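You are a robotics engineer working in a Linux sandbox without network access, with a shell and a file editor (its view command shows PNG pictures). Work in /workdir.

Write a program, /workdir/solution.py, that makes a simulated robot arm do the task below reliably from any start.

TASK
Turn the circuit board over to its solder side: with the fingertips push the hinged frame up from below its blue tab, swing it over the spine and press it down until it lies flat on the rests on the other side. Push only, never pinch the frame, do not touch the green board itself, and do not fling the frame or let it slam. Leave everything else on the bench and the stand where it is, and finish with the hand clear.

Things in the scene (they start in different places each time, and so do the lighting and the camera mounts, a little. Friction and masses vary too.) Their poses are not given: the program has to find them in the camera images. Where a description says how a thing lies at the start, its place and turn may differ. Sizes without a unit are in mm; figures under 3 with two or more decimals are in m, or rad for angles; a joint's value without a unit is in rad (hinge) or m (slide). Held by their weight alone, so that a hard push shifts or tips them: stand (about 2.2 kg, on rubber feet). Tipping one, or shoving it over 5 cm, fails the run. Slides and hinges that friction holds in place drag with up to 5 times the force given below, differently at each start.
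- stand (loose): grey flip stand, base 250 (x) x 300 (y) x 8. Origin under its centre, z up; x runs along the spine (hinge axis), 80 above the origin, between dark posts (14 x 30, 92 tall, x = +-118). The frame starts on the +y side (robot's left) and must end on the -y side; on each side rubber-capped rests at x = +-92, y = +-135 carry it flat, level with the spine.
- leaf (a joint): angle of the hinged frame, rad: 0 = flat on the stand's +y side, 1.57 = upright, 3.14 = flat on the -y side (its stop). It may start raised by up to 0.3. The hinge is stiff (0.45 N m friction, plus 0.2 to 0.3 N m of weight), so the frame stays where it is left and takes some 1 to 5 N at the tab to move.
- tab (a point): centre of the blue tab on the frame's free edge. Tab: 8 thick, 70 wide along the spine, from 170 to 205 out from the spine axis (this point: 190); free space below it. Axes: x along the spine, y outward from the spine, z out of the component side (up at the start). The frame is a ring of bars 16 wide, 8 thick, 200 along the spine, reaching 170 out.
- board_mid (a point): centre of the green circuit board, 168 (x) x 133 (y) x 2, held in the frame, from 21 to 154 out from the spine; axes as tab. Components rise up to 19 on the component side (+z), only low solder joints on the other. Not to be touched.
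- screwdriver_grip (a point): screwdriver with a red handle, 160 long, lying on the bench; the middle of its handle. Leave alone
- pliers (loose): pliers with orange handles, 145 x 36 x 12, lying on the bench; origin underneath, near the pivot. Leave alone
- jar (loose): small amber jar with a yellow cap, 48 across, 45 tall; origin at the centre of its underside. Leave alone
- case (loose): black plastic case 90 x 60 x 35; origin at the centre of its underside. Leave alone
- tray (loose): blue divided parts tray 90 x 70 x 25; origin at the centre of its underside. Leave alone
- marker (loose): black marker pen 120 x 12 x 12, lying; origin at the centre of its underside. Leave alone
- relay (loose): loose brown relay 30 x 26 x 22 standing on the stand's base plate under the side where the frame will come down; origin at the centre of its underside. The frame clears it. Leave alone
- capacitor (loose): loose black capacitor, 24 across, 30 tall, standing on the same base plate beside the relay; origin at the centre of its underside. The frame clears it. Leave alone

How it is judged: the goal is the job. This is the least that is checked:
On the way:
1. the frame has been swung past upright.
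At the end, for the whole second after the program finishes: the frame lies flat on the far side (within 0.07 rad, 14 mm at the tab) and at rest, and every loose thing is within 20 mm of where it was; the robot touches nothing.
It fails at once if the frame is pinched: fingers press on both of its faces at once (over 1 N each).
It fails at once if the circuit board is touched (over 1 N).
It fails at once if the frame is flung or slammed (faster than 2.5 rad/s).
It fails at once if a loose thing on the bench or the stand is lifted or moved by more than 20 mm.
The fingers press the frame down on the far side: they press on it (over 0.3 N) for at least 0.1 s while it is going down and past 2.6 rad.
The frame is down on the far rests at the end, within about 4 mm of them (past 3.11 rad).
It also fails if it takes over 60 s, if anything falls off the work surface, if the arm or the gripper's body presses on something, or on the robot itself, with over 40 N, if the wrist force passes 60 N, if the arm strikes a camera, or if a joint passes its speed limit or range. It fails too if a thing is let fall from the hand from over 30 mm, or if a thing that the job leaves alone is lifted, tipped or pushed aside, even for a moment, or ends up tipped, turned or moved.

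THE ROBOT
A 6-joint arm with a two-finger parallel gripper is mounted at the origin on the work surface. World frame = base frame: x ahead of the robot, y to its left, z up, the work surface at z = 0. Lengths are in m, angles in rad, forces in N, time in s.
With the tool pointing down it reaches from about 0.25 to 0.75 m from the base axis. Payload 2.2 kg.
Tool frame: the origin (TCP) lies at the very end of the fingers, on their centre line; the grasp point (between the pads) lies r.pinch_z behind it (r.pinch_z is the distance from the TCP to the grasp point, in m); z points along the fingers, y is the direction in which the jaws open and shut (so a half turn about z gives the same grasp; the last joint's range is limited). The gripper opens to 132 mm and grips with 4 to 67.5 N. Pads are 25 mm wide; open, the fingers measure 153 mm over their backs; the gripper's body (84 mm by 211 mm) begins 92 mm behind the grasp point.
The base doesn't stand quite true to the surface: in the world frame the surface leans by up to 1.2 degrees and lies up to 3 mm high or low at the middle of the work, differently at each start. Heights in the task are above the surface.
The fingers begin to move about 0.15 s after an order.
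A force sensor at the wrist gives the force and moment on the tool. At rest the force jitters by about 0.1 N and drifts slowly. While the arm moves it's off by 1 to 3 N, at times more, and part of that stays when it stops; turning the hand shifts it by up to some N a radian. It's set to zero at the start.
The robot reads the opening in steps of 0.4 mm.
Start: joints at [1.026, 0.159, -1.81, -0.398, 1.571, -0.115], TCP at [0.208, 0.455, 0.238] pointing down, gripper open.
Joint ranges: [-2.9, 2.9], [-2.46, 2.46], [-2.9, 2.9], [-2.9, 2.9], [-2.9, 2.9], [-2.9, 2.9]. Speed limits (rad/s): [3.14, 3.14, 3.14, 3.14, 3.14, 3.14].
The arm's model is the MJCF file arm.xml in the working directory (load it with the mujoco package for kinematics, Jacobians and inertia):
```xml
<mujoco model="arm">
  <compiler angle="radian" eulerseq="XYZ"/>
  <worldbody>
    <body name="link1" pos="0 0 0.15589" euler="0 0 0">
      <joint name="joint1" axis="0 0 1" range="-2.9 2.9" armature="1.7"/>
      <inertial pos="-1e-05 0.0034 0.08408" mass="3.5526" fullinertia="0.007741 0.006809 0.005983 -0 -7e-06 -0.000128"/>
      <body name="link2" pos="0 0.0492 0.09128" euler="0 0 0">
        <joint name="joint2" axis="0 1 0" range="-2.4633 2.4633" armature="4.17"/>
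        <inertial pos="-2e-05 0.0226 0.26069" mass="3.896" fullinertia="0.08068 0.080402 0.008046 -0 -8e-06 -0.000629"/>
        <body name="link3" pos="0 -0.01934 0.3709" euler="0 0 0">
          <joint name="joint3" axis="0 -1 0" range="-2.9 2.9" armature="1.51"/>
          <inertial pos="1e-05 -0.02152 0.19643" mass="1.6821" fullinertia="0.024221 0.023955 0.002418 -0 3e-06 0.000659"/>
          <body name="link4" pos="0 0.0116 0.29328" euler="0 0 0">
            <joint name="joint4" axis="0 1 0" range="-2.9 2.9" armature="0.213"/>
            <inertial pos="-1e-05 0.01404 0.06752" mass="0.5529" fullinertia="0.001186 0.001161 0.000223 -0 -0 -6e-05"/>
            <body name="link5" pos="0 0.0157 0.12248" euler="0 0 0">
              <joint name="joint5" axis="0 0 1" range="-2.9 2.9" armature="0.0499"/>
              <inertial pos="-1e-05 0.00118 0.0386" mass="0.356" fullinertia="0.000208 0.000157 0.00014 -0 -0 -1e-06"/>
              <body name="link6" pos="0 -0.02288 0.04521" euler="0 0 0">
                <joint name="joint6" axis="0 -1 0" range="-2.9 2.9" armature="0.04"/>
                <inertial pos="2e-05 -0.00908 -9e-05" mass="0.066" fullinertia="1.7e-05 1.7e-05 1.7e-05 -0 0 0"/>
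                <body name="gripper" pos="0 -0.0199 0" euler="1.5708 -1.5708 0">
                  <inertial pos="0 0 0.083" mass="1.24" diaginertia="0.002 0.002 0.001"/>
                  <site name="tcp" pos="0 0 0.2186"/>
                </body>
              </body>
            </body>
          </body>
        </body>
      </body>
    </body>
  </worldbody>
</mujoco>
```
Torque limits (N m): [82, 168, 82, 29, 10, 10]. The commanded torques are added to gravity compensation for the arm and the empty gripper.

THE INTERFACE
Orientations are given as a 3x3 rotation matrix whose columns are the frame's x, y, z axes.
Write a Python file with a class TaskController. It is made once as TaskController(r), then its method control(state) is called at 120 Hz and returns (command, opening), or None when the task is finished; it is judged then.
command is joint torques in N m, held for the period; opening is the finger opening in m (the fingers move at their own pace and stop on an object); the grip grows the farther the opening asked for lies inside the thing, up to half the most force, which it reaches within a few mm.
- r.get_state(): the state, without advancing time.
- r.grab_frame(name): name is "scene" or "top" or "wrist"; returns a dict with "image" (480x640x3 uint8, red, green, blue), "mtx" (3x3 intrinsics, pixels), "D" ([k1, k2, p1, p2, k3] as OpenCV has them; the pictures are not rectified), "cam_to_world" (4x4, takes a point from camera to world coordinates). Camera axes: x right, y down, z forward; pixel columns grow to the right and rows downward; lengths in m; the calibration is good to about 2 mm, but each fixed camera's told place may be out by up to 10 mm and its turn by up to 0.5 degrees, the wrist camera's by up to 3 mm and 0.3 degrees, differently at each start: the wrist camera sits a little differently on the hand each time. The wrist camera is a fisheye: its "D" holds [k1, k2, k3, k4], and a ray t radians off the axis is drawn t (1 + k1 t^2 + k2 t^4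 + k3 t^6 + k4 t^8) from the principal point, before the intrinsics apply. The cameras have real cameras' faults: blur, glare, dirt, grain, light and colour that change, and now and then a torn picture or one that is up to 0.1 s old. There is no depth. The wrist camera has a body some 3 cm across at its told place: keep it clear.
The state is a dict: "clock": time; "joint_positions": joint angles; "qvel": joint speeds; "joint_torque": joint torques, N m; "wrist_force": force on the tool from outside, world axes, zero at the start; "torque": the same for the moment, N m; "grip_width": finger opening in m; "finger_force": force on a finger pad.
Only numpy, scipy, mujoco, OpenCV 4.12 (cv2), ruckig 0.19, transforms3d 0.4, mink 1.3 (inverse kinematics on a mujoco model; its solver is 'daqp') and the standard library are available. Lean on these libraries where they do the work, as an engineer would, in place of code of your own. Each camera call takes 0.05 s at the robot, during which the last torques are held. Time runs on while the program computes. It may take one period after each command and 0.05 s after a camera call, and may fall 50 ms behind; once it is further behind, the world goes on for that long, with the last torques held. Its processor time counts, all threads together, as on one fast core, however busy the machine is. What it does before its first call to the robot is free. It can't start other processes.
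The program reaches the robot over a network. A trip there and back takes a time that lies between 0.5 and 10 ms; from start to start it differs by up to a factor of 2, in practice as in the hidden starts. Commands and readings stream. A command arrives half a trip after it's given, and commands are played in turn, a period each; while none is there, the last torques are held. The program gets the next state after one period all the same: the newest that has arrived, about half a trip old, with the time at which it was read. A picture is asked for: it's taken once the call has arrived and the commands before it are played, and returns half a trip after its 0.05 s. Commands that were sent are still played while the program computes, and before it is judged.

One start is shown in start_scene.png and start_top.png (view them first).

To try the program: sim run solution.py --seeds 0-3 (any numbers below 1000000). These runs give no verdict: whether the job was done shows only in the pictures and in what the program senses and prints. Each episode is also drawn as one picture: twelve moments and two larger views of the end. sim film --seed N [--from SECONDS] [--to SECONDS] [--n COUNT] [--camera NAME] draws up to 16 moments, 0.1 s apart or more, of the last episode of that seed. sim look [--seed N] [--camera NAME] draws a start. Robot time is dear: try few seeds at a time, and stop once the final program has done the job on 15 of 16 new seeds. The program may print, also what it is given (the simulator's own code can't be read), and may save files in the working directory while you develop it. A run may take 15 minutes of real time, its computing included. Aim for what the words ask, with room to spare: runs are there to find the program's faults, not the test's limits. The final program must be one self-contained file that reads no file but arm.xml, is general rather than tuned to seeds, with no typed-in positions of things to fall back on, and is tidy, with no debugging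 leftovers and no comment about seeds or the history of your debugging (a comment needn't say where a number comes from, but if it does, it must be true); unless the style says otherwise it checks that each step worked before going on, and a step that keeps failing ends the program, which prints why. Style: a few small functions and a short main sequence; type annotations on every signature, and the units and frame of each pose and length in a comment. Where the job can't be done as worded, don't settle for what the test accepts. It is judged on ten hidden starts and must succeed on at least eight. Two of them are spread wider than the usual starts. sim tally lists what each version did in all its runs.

View /workdir/start_scene.png

View /workdir/start_top.png

```bash
cd /workdir; ls -la; cat arm.xml; sim --help; nproc; python -V
```

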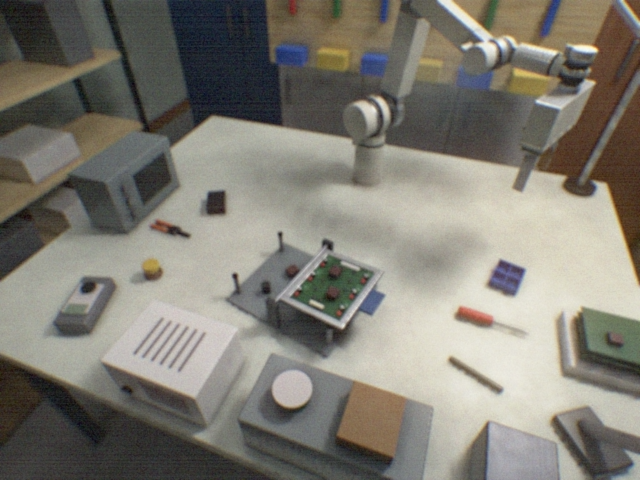

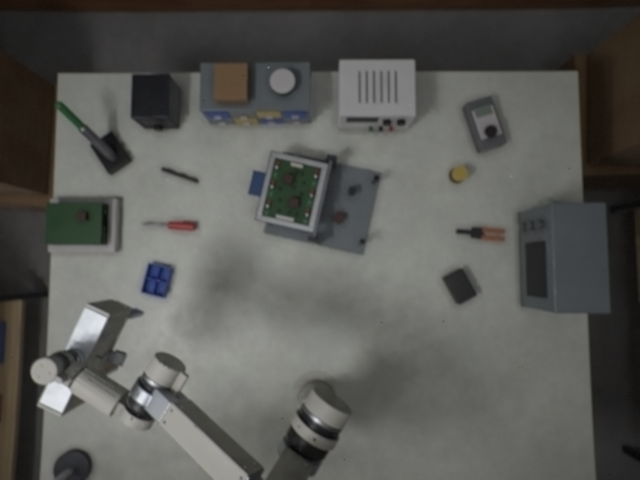

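```text
total 760
drwxr-xr-x  3 agent agent   4096 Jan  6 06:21 .
drwxr-xr-x 23 root  root    4096 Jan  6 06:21 ..
-rw-r--r--  1 agent agent   2059 Jan  1  1970 arm.xml
drwxr-xr-x  2 agent agent   4096 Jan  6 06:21 pics
-rw-r--r--  1 agent agent 466106 Jan  1  1970 start_scene.png
-rw-r--r--  1 agent agent 292300 Jan  1  1970 start_top.png
<mujoco model="arm">
  <compiler angle="radian" eulerseq="XYZ"/>
  <worldbody>
    <body name="link1" pos="0 0 0.15589" euler="0 0 0">
      <joint name="joint1" axis="0 0 1" range="-2.9 2.9" armature="1.7"/>
      <inertial pos="-1e-05 0.0034 0.08408" mass="3.5526" fullinertia="0.007741 0.006809 0.005983 -0 -7e-06 -0.000128"/>
      <body name="link2" pos="0 0.0492 0.09128" euler="0 0 0">
        <joint name="joint2" axis="0 1 0" range="-2.4633 2.4633" armature="4.17"/>
        <inertial pos="-2e-05 0.0226 0.26069" mass="3.896" fullinertia="0.08068 0.080402 0.008046 -0 -8e-06 -0.000629"/>
        <body name="link3" pos="0 -0.01934 0.3709" euler="0 0 0">
          <joint name="joint3" axis="0 -1 0" range="-2.9 2.9" armature="1.51"/>
          <inertial pos="1e-05 -0.02152 0.19643" mass="1.6821" fullinertia="0.024221 0.023955 0.002418 -0 3e-06 0.000659"/>
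          <body name="link4" pos="0 0.0116 0.29328" euler="0 0 0">
            <joint name="joint4" axis="0 1 0" range="-2.9 2.9" armature="0.213"/>
            <inertial pos="-1e-05 0.01404 0.06752" mass="0.5529" fullinertia="0.001186 0.001161 0.000223 -0 -0 -6e-05"/>
            <body name="link5" pos="0 0.0157 0.12248" euler="0 0 0">
              <joint name="joint5" axis="0 0 1" range="-2.9 2.9" armature="0.0499"/>
              <inertial pos="-1e-05 0.00118 0.0386" mass="0.356" fullinertia="0.000208 0.000157 0.00014 -0 -0 -1e-06"/>
              <body name="link6" pos="0 -0.02288 0.04521" euler="0 0 0">
                <joint name="joint6" axis="0 -1 0" range="-2.9 2.9" armature="0.04"/>
                <inertial pos="2e-05 -0.00908 -9e-05" mass="0.066" fullinertia="1.7e-05 1.7e-05 1.7e-05 -0 0 0"/>
                <body name="gripper" pos="0 -0.0199 0" euler="1.5708 -1.5708 0">
                  <inertial pos="0 0 0.083" mass="1.24" diaginertia="0.002 0.002 0.001"/>
                  <site name="tcp" pos="0 0 0.2186"/>
                </body>
              </body>
            </body>
          </body>
        </body>
      </body>
    </body>
  </worldbody>
</mujoco>usage: sim [-h] {run,look,film,tally} ...

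positional arguments:
  {run,look,film,tally}

options:
  -h, --help            show this help message and exit
4
Python 3.13.15
```

```bash
cd /workdir; for c in run look film tally; do sim $c --help; done; ls pics; for s in 1 2 3; do sim look --seed $s; done; sim look --seed 1 --camera wrist; ls pics
```

```text
usage: sim run [-h] [--seeds SEEDS] [--film] program

positional arguments:
  program

options:
  -h, --help     show this help message and exit
  --seeds SEEDS
  --film
usage: sim look [-h] [--seed SEED] [--camera CAMERA]

options:
  -h, --help       show this help message and exit
  --seed SEED
  --camera CAMERA
usage: sim film [-h] [--seed SEED] [--from START] [--to STOP] [--n N]
                [--camera CAMERA]

options:
  -h, --help       show this help message and exit
  --seed SEED
  --from START
  --to STOP
  --n N
  --camera CAMERA
usage: sim tally [-h] [program]

positional arguments:
  program

options:
  -h, --help  show this help message and exit
picture: /workdir/pics/look_1.png
picture: /workdir/pics/look_2.png
picture: /workdir/pics/look_3.png
picture: /workdir/pics/look_4.png
look_1.png
look_2.png
look_3.png
look_4.png
```

View /workdir/pics/look_1.png

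View /workdir/pics/look_2.png

View /workdir/pics/look_3.png

View /workdir/pics/look_4.png

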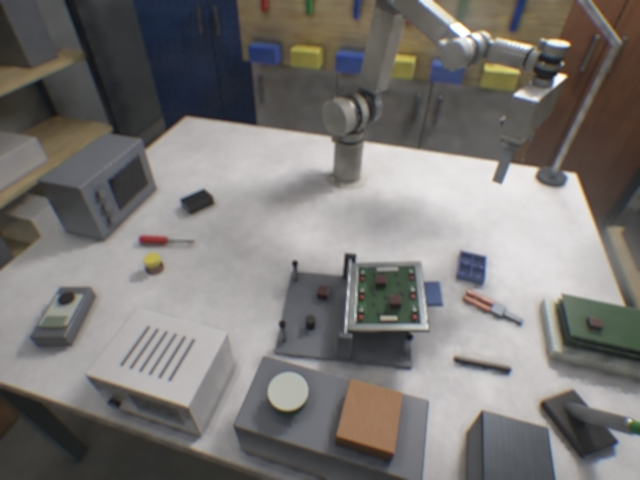

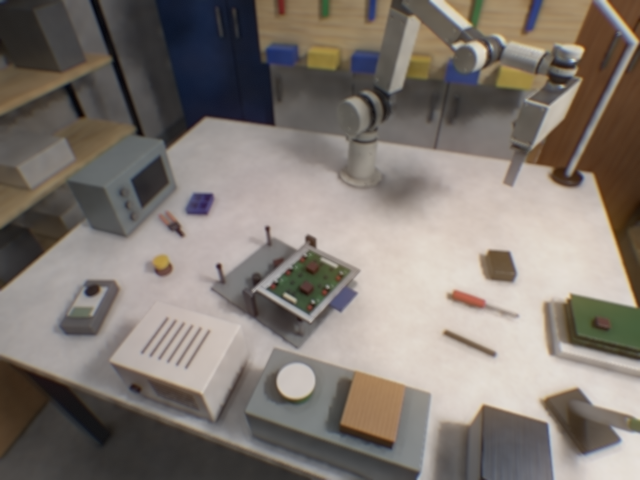

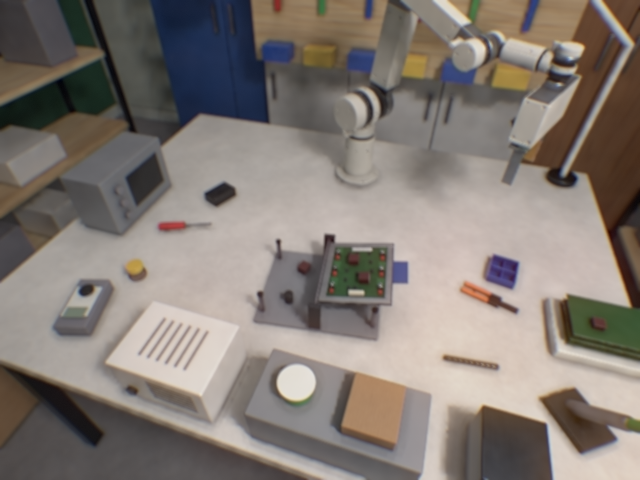

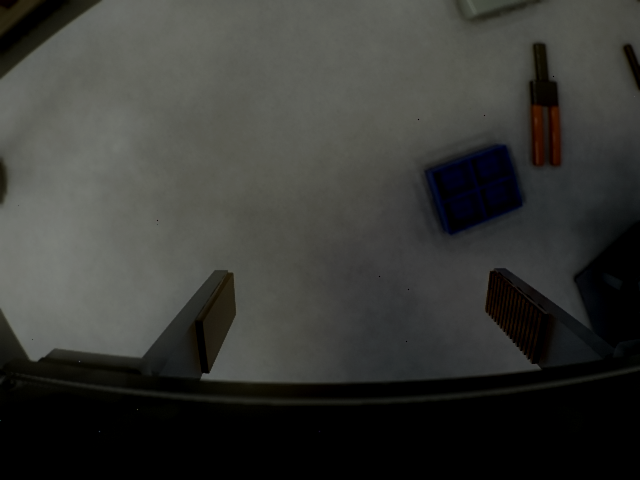

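```bash
mkdir -p /workdir/dev/data; cd /workdir; cat > dev/probe.py <<'E'
import numpy as np, mujoco, pickle, time, os
from ruckig import Ruckig, InputParameter, Trajectory
from scipy.spatial.transform import Rotation as Rot
np.set_printoptions(precision=4,suppress=True,linewidth=160)
DT=1/120
m=mujoco.MjModel.from_xml_path('arm.xml'); d=mujoco.MjData(m)
def fk(q):
    d.qpos[:]=q; mujoco.mj_kinematics(m,d); mujoco.mj_comPos(m,d)
    return d.site_xpos[0].copy(), d.site_xmat[0].reshape(3,3).copy()
def ik(p,R,q):
    q=q.copy()
    for i in range(200):
        pp,RR=fk(q); e=np.r_[p-pp,Rot.from_matrix(R@RR.T).as_rotvec()]
        if np.linalg.norm(e)<1e-6: break
        J=np.zeros((6,6)); mujoco.mj_jacSite(m,d,J[:3],J[3:],0)
        dq=np.linalg.solve(J.T@J+1e-4*np.eye(6),J.T@e); q+=dq*min(1,.2/abs(dq).max())
    return q
class TaskController:
    def __init__(s,r):
        s.r=r; s.g=s.main(); s.I=np.zeros(6); s.log=[]; s.fr=[]; s.op=0.132
    def control(s,st):
        s.st=st
        return next(s.g,None)
    def servo(s,q,v,a):
        st=s.st; qq=np.array(st['joint_positions']); vv=np.array(st['qvel'])
        d.qpos[:]=qq; d.qvel[:]=0; mujoco.mj_forward(m,d); M=np.zeros((6,6)); mujoco.mj_fullM(m,d,M) if False else None
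        def mul(x):
            o=np.zeros(6); mujoco.mj_mulM(m,d,o,x); return o
        w=22
        s.I+=mul(w*w*(q-qq))*DT*4
        tau=mul(a+w*w*(q-qq)+2*.8*w*(v-vv))+s.I
        s.log.append(np.r_[st['clock'],q,qq,v,vv,tau,st['wrist_force'],st['torque'],st['grip_width'],a])
        return tau,s.op
    def move(s,q1):
        i=InputParameter(6); i.current_position=s.q; i.target_position=q1
        i.max_velocity=[1.]*6; i.max_acceleration=[2.]*6; i.max_jerk=[10.]*6
        t=Trajectory(6); Ruckig(6).calculate(i,t)
        for k in np.arange(0,t.duration+.5,DT):
            yield s.servo(*map(np.array,t.at_time(min(k,t.duration))))
        s.q=q1
    def grab(s,n):
        f=s.r.grab_frame(n); f=dict(f); f['name']=n; f['q']=np.array(s.st['joint_positions']); s.fr.append(f)
    def main(s):
        s.q=np.array(s.st['joint_positions']); print(s.st, s.r.pinch_z)
        p,R=fk(s.q); print(p,R)
        for n in ('top','scene','wrist'):
            s.grab(n); f=s.fr[-1]; print(n,f['mtx'],f['D'],f['cam_to_world'],sep='\n')
            yield s.servo(s.q,0*s.q,0*s.q)
        T=np.eye(4);T[:3,:3]=R;T[:3,3]=p; print(np.linalg.inv(T)@f['cam_to_world'])
        s.op=0.0
        for pos,yaw in (((.45,.2,.26),0),((.45,.05,.2),0),((.5,.25,.2),-1.4)):
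            q=ik(np.array(pos),Rot.from_euler('z',yaw).as_matrix()@R,s.q); print(q)
            yield from s.move(q)
            s.grab('wrist')
            yield s.servo(s.q,0*s.q,0*s.q)
        s.grab('scene')
        pickle.dump((s.fr,np.array(s.log)),open('dev/data/p_%d.pkl'%len(os.listdir('dev/data')),'wb'))
E
sim run dev/probe.py --seeds 0; ls dev/data
```

```text
seed 0: ran (8.2 s)
  peaks (forces smoothed over 0.04 s; joint_speed as a share of its limit): {'wrist_N': 2.0, 'joint_speed': 0.34}
  printed:
    {'clock': 0.0, 'joint_positions': array([ 1.0264,  0.1595, -1.8106, -0.3971,  1.5708, -0.1146]), 'qvel': array([ 0.0015, -0.0009, -0.003 , -0.0012, -0.0025, -0.0001]), 'joint_torque': array([ -0.0567, -15.7945,  11.7163,  -2.9972,  -0.0118,   0.0027]), 'wrist_force': array([0., 0., 0.]), 'torque': array([-0.0001, -0.0008,  0.0005]), 'finger_force': 0.0, 'grip_width': 0.132264} 0.0115
    [0.2081 0.4541 0.2376] [[ 0.4167  0.9091 -0.0011]
     [ 0.9091 -0.4167 -0.0019]
     [-0.0022 -0.0003 -1.    ]]
    top
    [[426.16   0.   319.5 ]
     [  0.   426.16 239.5 ]
     [  0.     0.     1.  ]]
    [-0.05  0.06  0.    0.    0.  ]
    [[-0.0102 -0.9945  0.1041  0.358 ]
     [-0.9999  0.0111  0.0083 -0.0279]
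     [-0.0094 -0.104  -0.9945  1.2403]
     [ 0.      0.      0.      1.    ]]
    scene
    [[393.66   0.   311.07]
     [  0.   392.64 241.75]
     [  0.     0.     1.  ]]
    [-0.0514  0.0538 -0.0002  0.0007 -0.0175]
    [[-0.322   0.6504 -0.688   1.1681]
     [ 0.9465  0.2373 -0.2188  0.2231]
     [ 0.0209 -0.7216 -0.692   0.8138]
     [ 0.      0.      0.      1.    ]]
    wrist
    [[419.3   0.  319.5]
     [  0.  419.  239.5]
     [  0.    0.    1. ]]
    [-0.012  0.     0.     0.   ]
    [[ 0.9088 -0.4052 -0.0991  0.2179]
     [-0.4172 -0.8827 -0.2163  0.5326]
     [ 0.0002  0.2379 -0.9713  0.4352]
     [ 0.      0.      0.      1.    ]]
    [[-0.0005 -0.9718 -0.2358  0.0751]
     [ 1.     -0.0006  0.0003 -0.0239]
     [-0.0004 -0.2358  0.9718 -0.1977]
     [ 0.      0.      0.      1.    ]]
    [ 0.3027  0.119  -1.7774 -0.3239  1.5694 -0.8384]
    [-0.0148  0.0887 -2.0391 -0.5559  1.5689 -1.1558]
    [ 0.3605  0.3517 -1.6926 -0.4718  1.5723  0.6195]
seed 0 drawn, picture: /workdir/pics/film_1_0.png
1 run
p_0.pkl
```

```bash
cd /workdir; cat > dev/v.py <<'E'
import pickle,cv2,numpy as np
np.set_printoptions(precision=4,suppress=True,linewidth=160)
fr,log=pickle.load(open('dev/data/p_0.pkl','rb'))
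ims=[f['image'][...,::-1] for f in fr[3:7]]
cv2.imwrite('dev/a.png',np.vstack([np.hstack(ims[:2]),np.hstack(ims[2:])]))
for r in log[::20]: print('%.2f'%r[0],(r[1:7]-r[7:13])*1000,r[25:31].round(2),r[31:34].round(2),r[37].round(4))
E
python dev/v.py; python -c "import matplotlib; print(matplotlib.__version__)"
```

View /workdir/dev/a.png

View /workdir/pics/film_1_0.png

```text
0.00 [0. 0. 0. 0. 0. 0.] [-0.12  0.13  0.2  -0.    0.    0.  ] [0. 0. 0.] 0.1323
0.34 [-3.7007 -2.6566  2.3158  3.783  -0.2054 -4.7416] [-11.24 -14.11   4.98   0.43  -0.39  -0.31] [-1.44  0.91  0.1 ] 0.1319
0.51 [ -4.1049  -2.5785   3.8917  12.6459  -0.3942 -31.4486] [-12.6  -10.85   5.25   1.94  -0.45  -1.04] [-1.82  1.49 -0.09] 0.1014
0.68 [ -3.1584  -1.063    1.6009   7.325   -0.5686 -24.8311] [-14.76 -11.39   5.48   1.61  -0.53  -1.15] [-3.16  1.74  0.4 ] 0.0546
0.84 [ -2.3309  -0.4539   0.4425   2.7682  -0.6833 -15.069 ] [-12.72 -11.68   5.15   1.64  -0.49  -1.19] [-0.31 -0.23 -0.07] 0.0087
1.01 [-1.2477 -0.1863  0.0976  0.9259 -0.8022 -6.8129] [ -8.89 -11.57   5.04   1.67  -0.39  -1.12] [ 1.75  0.75 -0.7 ] 0.0004
1.18 [ 0.2634  0.006   0.1291  0.0923 -0.9273  1.1969] [ -5.14 -11.1    5.1    1.73  -0.28  -0.94] [ 1.   -1.8  -0.12] 0.0004
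1.34 [ 1.5367  0.1861  0.1565 -0.2423 -1.1042  7.3906] [ -2.99 -11.54   5.35   1.6   -0.24  -0.78] [-0.16 -0.42 -1.51] 0.0004
1.51 [ 2.0703  0.0463  0.1738 -0.2937 -1.3186  9.8544] [ -3.57 -11.51   5.52   1.47  -0.29  -0.67] [ 0.44 -0.19 -0.5 ] 0.0004
1.68 [ 1.9604  0.1995 -0.0941 -0.3761 -1.4593  9.3202] [ -4.74 -10.95   5.27   1.56  -0.37  -0.6 ] [-0.14  0.2  -0.17] 0.0004
1.84 [ 1.965   0.1902 -0.084  -0.3796 -1.4591  9.3195] [-3.27 -9.87  4.71  1.6  -0.35 -0.47] [-0.02  0.22 -0.4 ] 0.0004
2.01 [ 1.9651  0.1871 -0.0819 -0.3832 -1.4554  9.3192] [-1.92 -9.73  4.99  1.58 -0.34 -0.36] [ 0.07  0.23 -0.4 ] 0.0004
2.23 [ 1.8454  0.0679 -0.2048 -0.5031 -1.473   9.1966] [ -2.32 -13.64   3.98   1.3   -0.38  -0.26] [-0.03  0.31 -0.51] 0.0004
2.40 [ -3.1947  -0.6215 -10.3169 -15.337   -1.6325  -5.7483] [-12.24 -10.36 -11.95  -2.07  -0.76  -0.86] [0.23 1.57 0.9 ] 0.0004
2.57 [ -2.7455  -0.4375  -7.712  -20.9293  -1.6634 -19.7463] [-11.35 -11.33  -7.46  -1.98  -0.75  -1.03] [0.05 0.48 0.43] 0.0004
2.73 [ -1.785   -0.1316  -3.4173  -8.9323  -1.3997 -12.9358] [ -8.04 -11.85  -6.77  -1.88  -0.6   -0.99] [ 1.32  1.23 -2.19] 0.0004
2.90 [-0.4238  0.0376 -0.8801 -2.8708  1.6987 -3.2381] [ -3.12 -11.43  -4.6   -1.78  -0.39  -0.82] [ 0.51 -1.98 -0.14] 0.0004
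3.07 [0.9965 0.1125 0.3436 0.2783 1.6069 5.0223] [ -3.1  -11.34  -3.12  -1.51  -0.36  -0.69] [-0.07 -0.42 -0.56] 0.0004
3.23 [1.4046 0.23   0.9297 1.7083 1.4882 7.1004] [ -5.29 -10.69  -4.93  -1.56  -0.4   -0.66] [-0.03 -0.08 -0.32] 0.0004
3.40 [1.4096 0.2237 1.0237 1.6982 1.49   7.1037] [ -4.35 -10.25  -4.7   -1.43  -0.33  -0.57] [-0.12 -0.04 -0.21] 0.0004
3.57 [1.4035 0.2227 1.0236 1.6983 1.492  7.1008] [-3.17 -9.91 -4.16 -1.29 -0.27 -0.47] [-0.16  0.   -0.19] 0.0004
3.80 [1.4088 0.224  1.0221 1.7004 1.4878 7.1043] [-2.09 -8.85 -3.43 -1.19 -0.19 -0.38] [-0.14  0.03 -0.28] 0.0004
3.97 [ 7.1034  6.7184  8.3503  5.7808  1.7904 16.0343] [ 9.33 17.53  9.09 -0.52  0.24  0.21] [-1.19 -1.31 -0.89] 0.0004
4.13 [ 4.8021  5.1681  7.5349 11.7622  1.9463 47.303 ] [ 6.53 12.28  5.8   1.19  0.19  1.11] [-0.09 -2.15 -0.49] 0.0004
4.30 [ 1.7596  1.7959  3.6117 12.5123  2.1752 32.7256] [ 6.38 11.63  5.87  1.61  0.24  1.2 ] [ 0.58 -0.6   0.25] 0.0004
4.47 [ 0.5334  0.5772  1.2625  5.0945  2.4015 16.9007] [ 6.45 11.95  5.74  1.55  0.31  1.19] [ 0.54  0.82 -1.2 ] 0.0004
4.63 [0.0949 0.1694 0.4135 1.657  2.6262 6.5797] [ 6.39 12.22  5.74  1.6   0.37  1.16] [ 1.8  -0.13 -0.7 ] 0.0004
4.80 [-0.0303  0.1023  0.114   0.4816  2.8463  1.721 ] [ 6.39 12.24  5.74  1.57  0.44  1.16] [ 0.92 -1.11 -0.88] 0.0004
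4.97 [-0.051   0.0292  0.017   0.083   3.0899  0.2029] [ 6.29 13.02  5.6   1.61  0.5   1.15] [ 2.16 -1.18  0.31] 0.0004
5.13 [-0.1748  0.0359  0.0708  0.0822  3.3203 -0.0315] [ 6.41 13.11  5.82  1.58  0.6   1.15] [ 0.56 -1.81 -1.94] 0.0004
5.30 [-0.1102 -0.0377  0.031   0.023   3.5491 -0.0737] [ 6.72 12.08  5.78  1.61  0.69  1.15] [ 2.91 -2.49 -0.81] 0.0004
5.47 [-0.1337  0.0448  0.0157 -0.0091  2.3245 -0.0089] [ 6.37 12.15  5.79  1.58  0.58  1.16] [ 1.63 -2.33 -0.06] 0.0004
5.63 [ 0.1033 -0.0025 -0.0277 -0.0973 -1.173  -0.1885] [ 6.29 12.34  5.9   1.57  0.58  1.11] [ 1.35 -2.02 -0.21] 0.0004
5.80 [ 0.0877 -0.017  -0.0779 -0.0053 -0.9664 -2.9216] [ 6.7  12.24  5.9   1.56  0.58  0.95] [ 3.16 -3.28  0.31] 0.0004
5.97 [ 0.0246  0.0422  0.019  -0.0395 -0.7358 -7.3864] [ 6.45 12.62  5.94  1.57  0.56  0.79] [ 3.82 -3.24  1.12] 0.0004
6.13 [-0.4067 -0.1759 -0.2308 -0.0171 -0.5701 -9.7407] [2.21 7.63 3.24 1.67 0.41 0.67] [ 1.99 -2.37 -0.02] 0.0004
6.30 [-0.3338 -0.1613 -0.3153 -0.2884 -0.3481 -9.2099] [ 5.31 11.96  5.44  1.55  0.51  0.62] [ 2.47 -3.41 -0.3 ] 0.0004
6.47 [-0.4452 -0.1561 -0.3139 -0.2905 -0.3437 -9.2091] [ 5.15 10.85  5.22  1.52  0.5   0.49] [ 2.6  -3.31 -0.19] 0.0004
6.63 [-0.4509 -0.1566 -0.3163 -0.2903 -0.344  -9.2099] [ 4.99 11.09  5.    1.51  0.48  0.37] [ 2.63 -3.2  -0.19] 0.0004
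Traceback (most recent call last):
  File "<string>", line 1, in <module>
    import matplotlib; print(matplotlib.__version__)
    ^^^^^^^^^^^^^^^^^
ModuleNotFoundError: No module named 'matplotlib'
```

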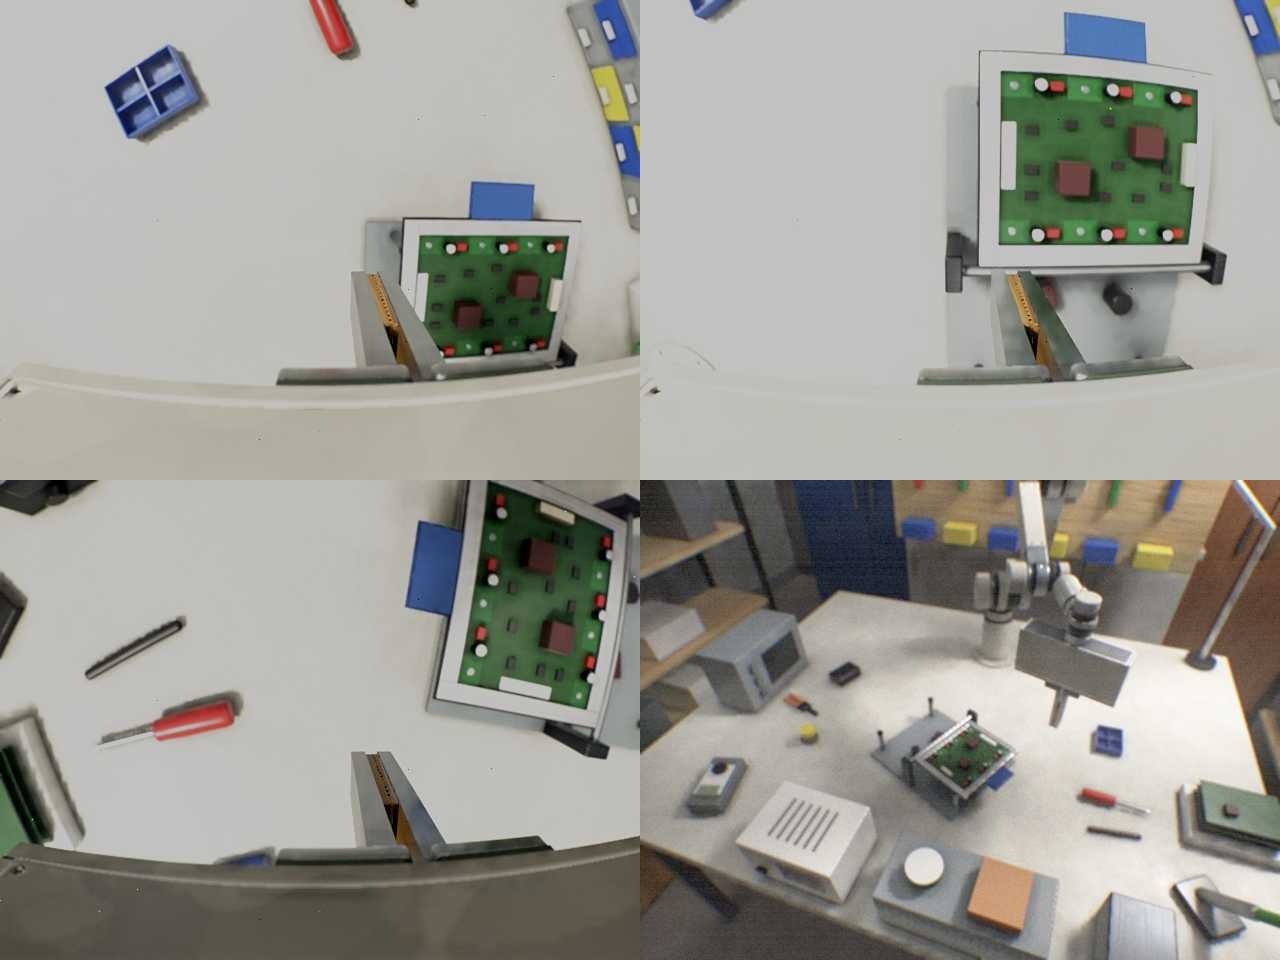

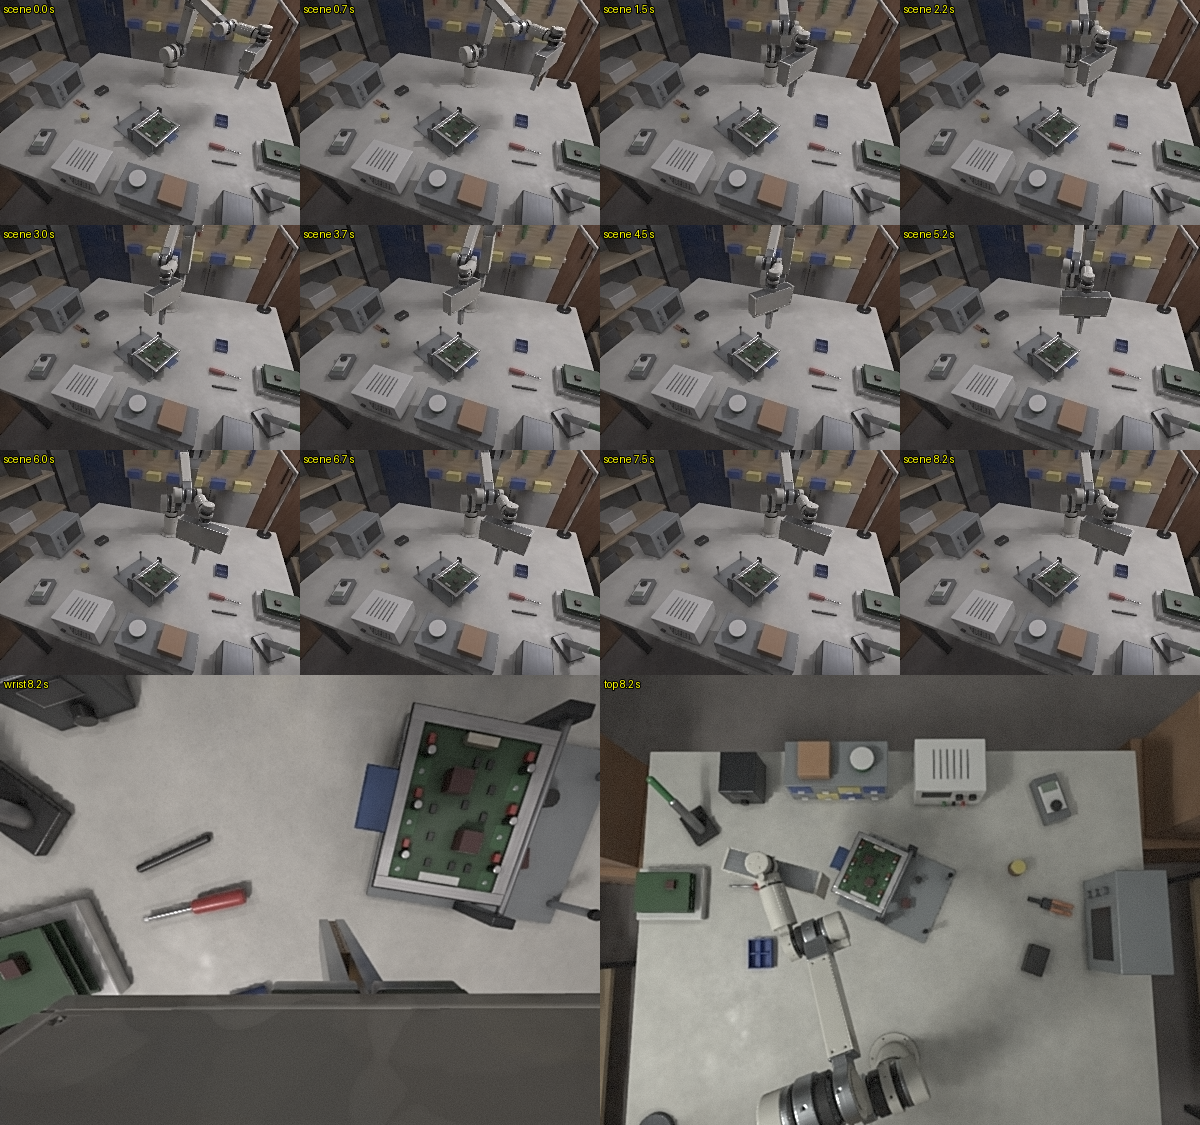

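```bash
cd /workdir; mkdir -p dev/looks; for s in $(seq 0 35); do f=$(sim look --seed $s --camera top | sed 's/picture: //'); mv $f dev/looks/top_$s.png; done; python - <<'E'
import cv2,numpy as np
ims=[cv2.imread(f'dev/looks/top_{s}.png')[40:320,60:480] for s in range(36)]
for k in range(2):
    cv2.imwrite(f'dev/m{k}.png',np.vstack([np.hstack(ims[k*18+i*3:k*18+i*3+3]) for i in range(6)]))
E
```

View /workdir/dev/m0.png

View /workdir/dev/m1.png

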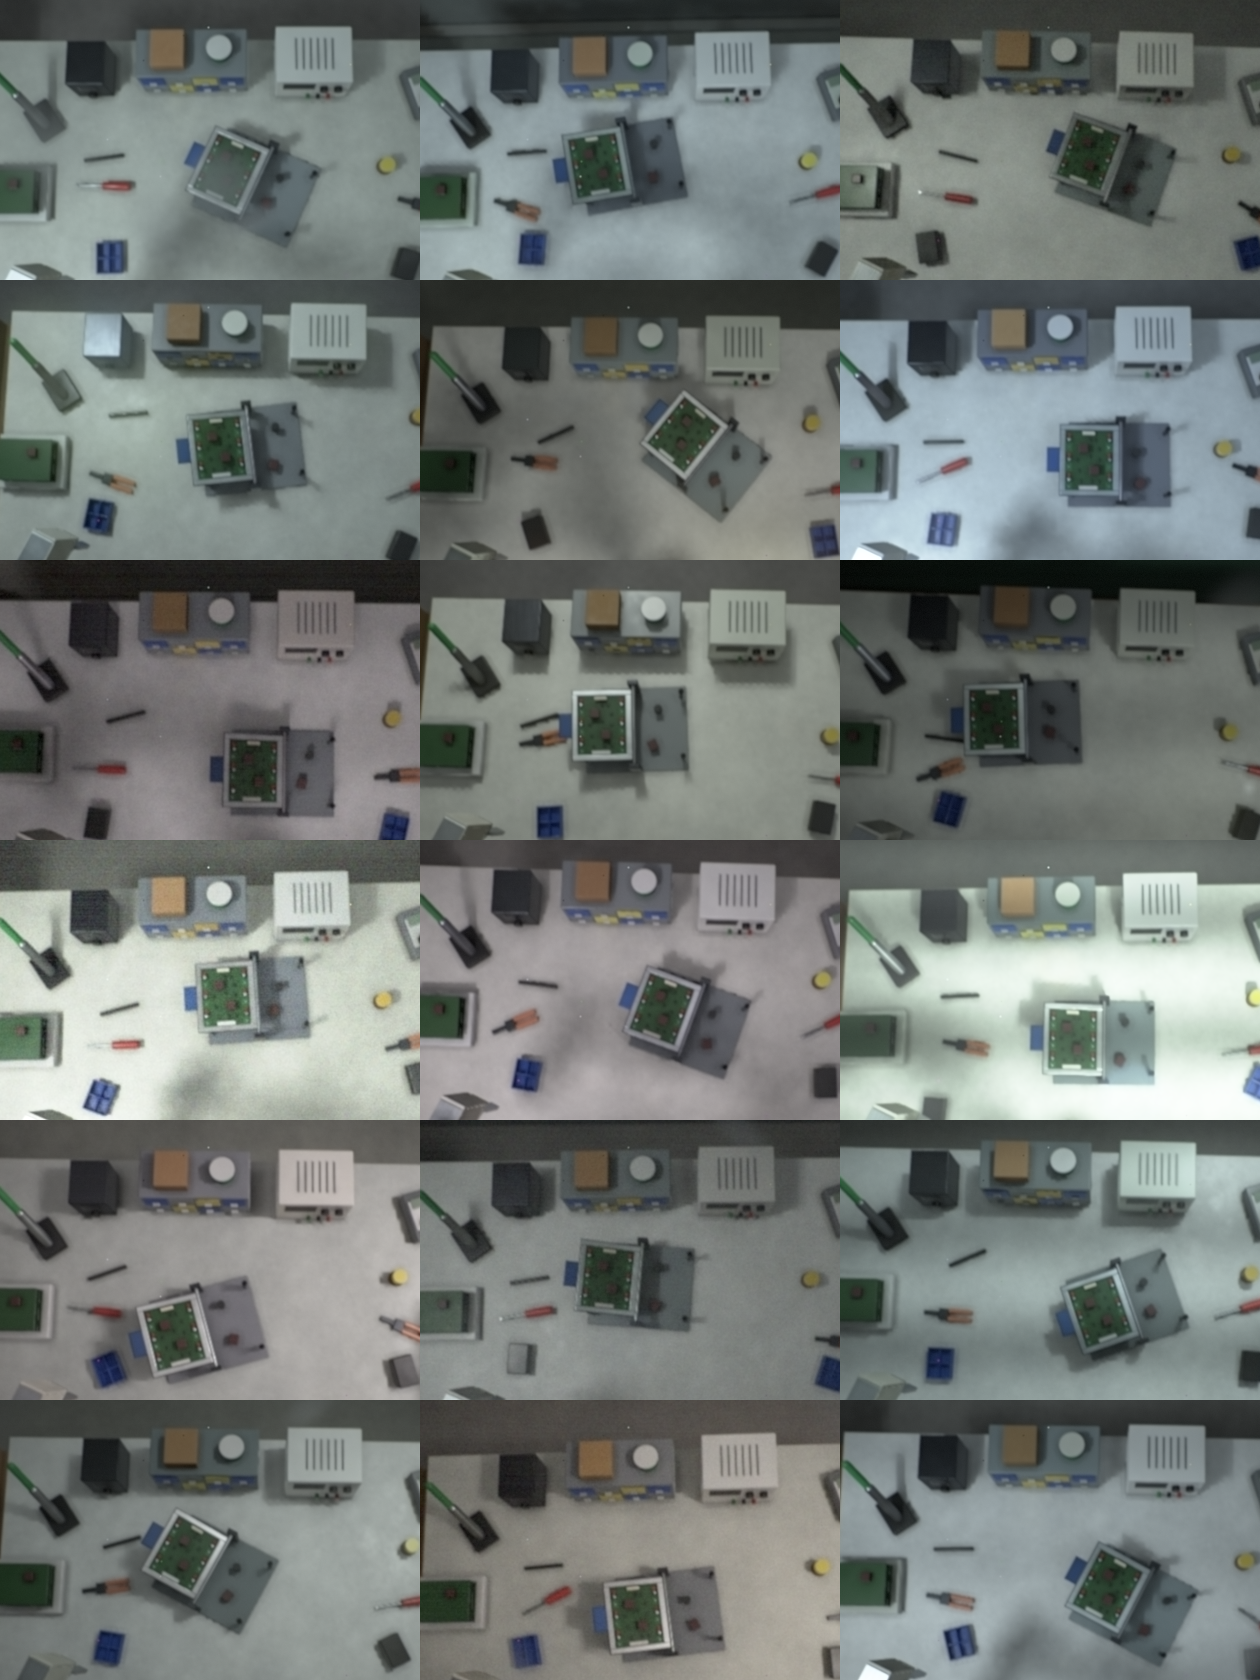

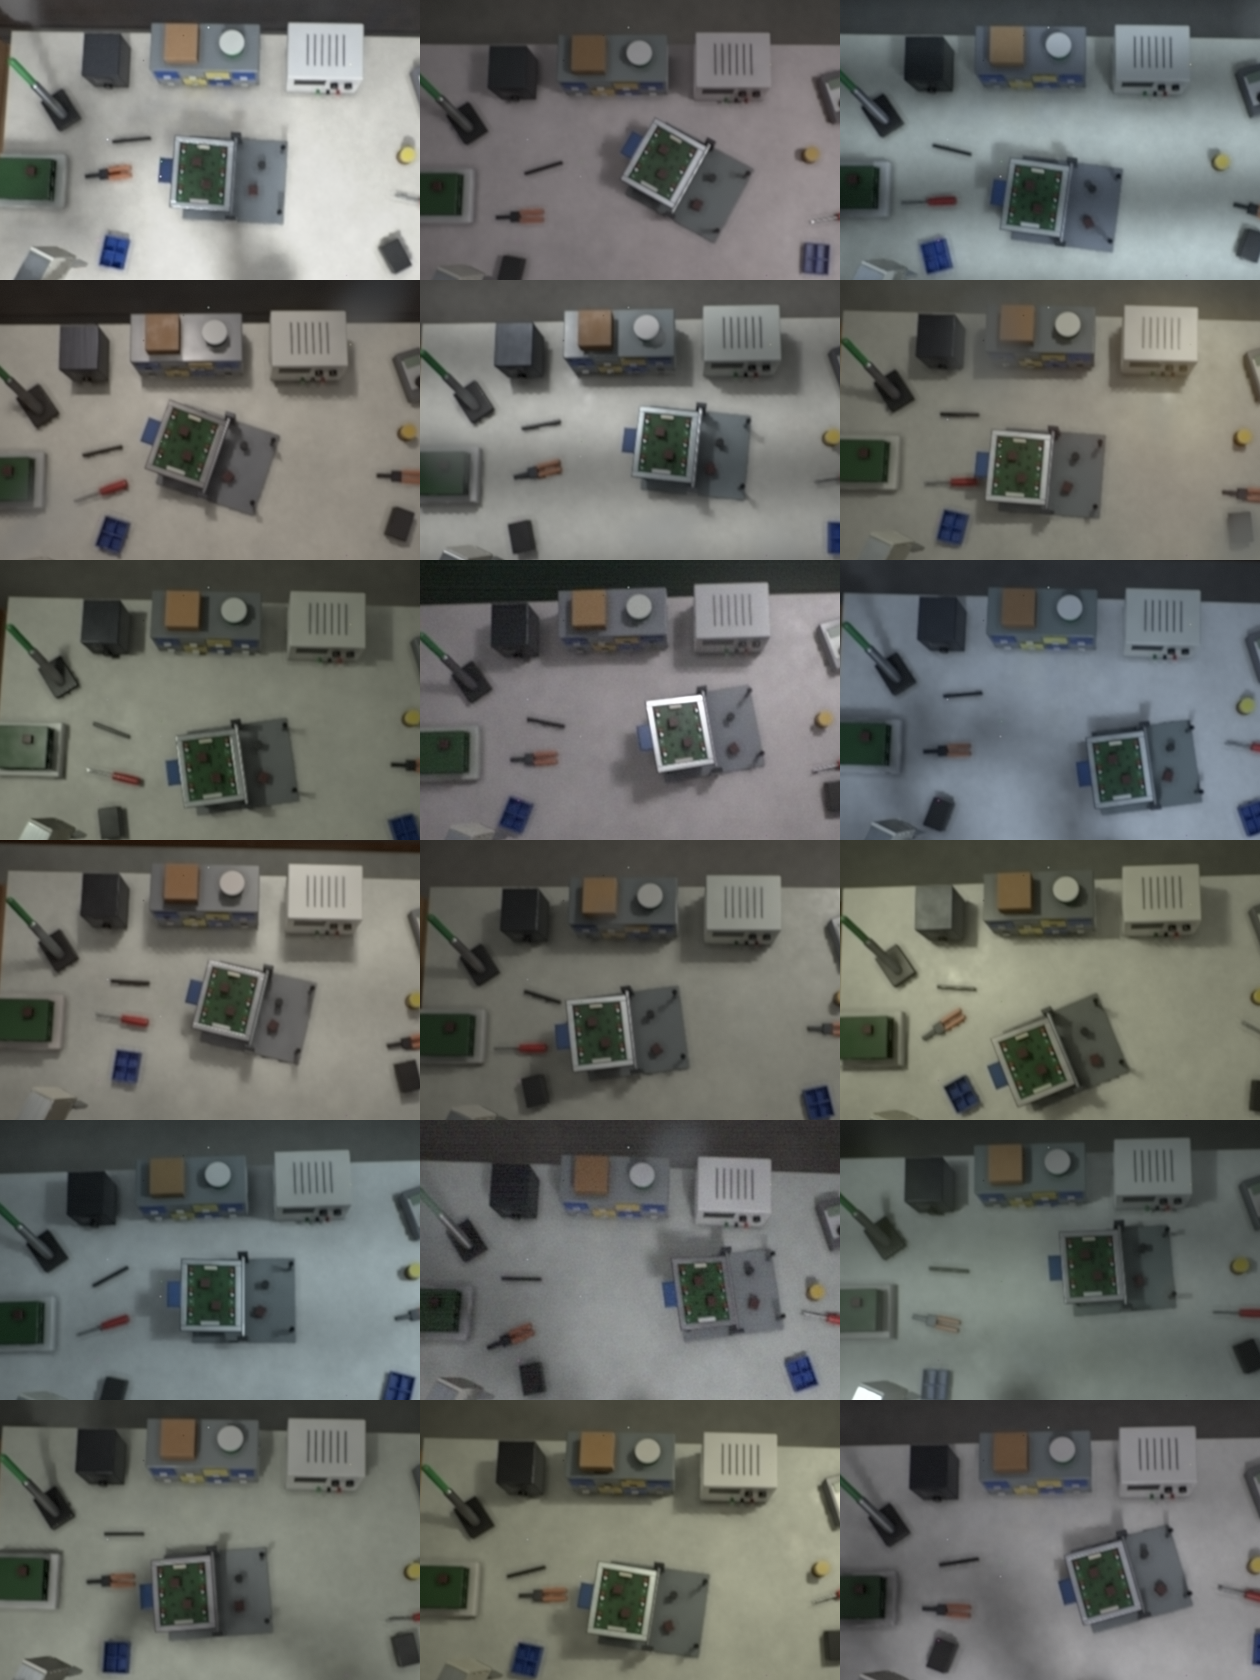

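```bash
cd /workdir; python - <<'E'
import pickle,cv2,numpy as np
fr,log=pickle.load(open('dev/data/p_0.pkl','rb'))
def grid(im,x0,y0,x1,y1,k):
    o=cv2.resize(im[y0:y1,x0:x1,::-1],None,fx=k,fy=k,interpolation=cv2.INTER_CUBIC)
    for x in range(x0,x1,20): cv2.line(o,((x-x0)*k,0),((x-x0)*k,8),(0,0,255)); cv2.putText(o,str(x),((x-x0)*k,20),0,.35,(0,0,255))
    for y in range(y0,y1,20): cv2.line(o,(0,(y-y0)*k),(8,(y-y0)*k),(0,0,255)); cv2.putText(o,str(y),(10,(y-y0)*k+4),0,.35,(0,0,255))
    return o
cv2.imwrite('dev/a.png',np.vstack([grid(fr[0]['image'],20,40,440,280,3),grid(fr[1]['image'],220,260,640,480,3)]))
cv2.imwrite('dev/b.png',grid(fr[2]['image'],0,200,640,440,2))
E
```

View /workdir/dev/a.png

View /workdir/dev/b.png

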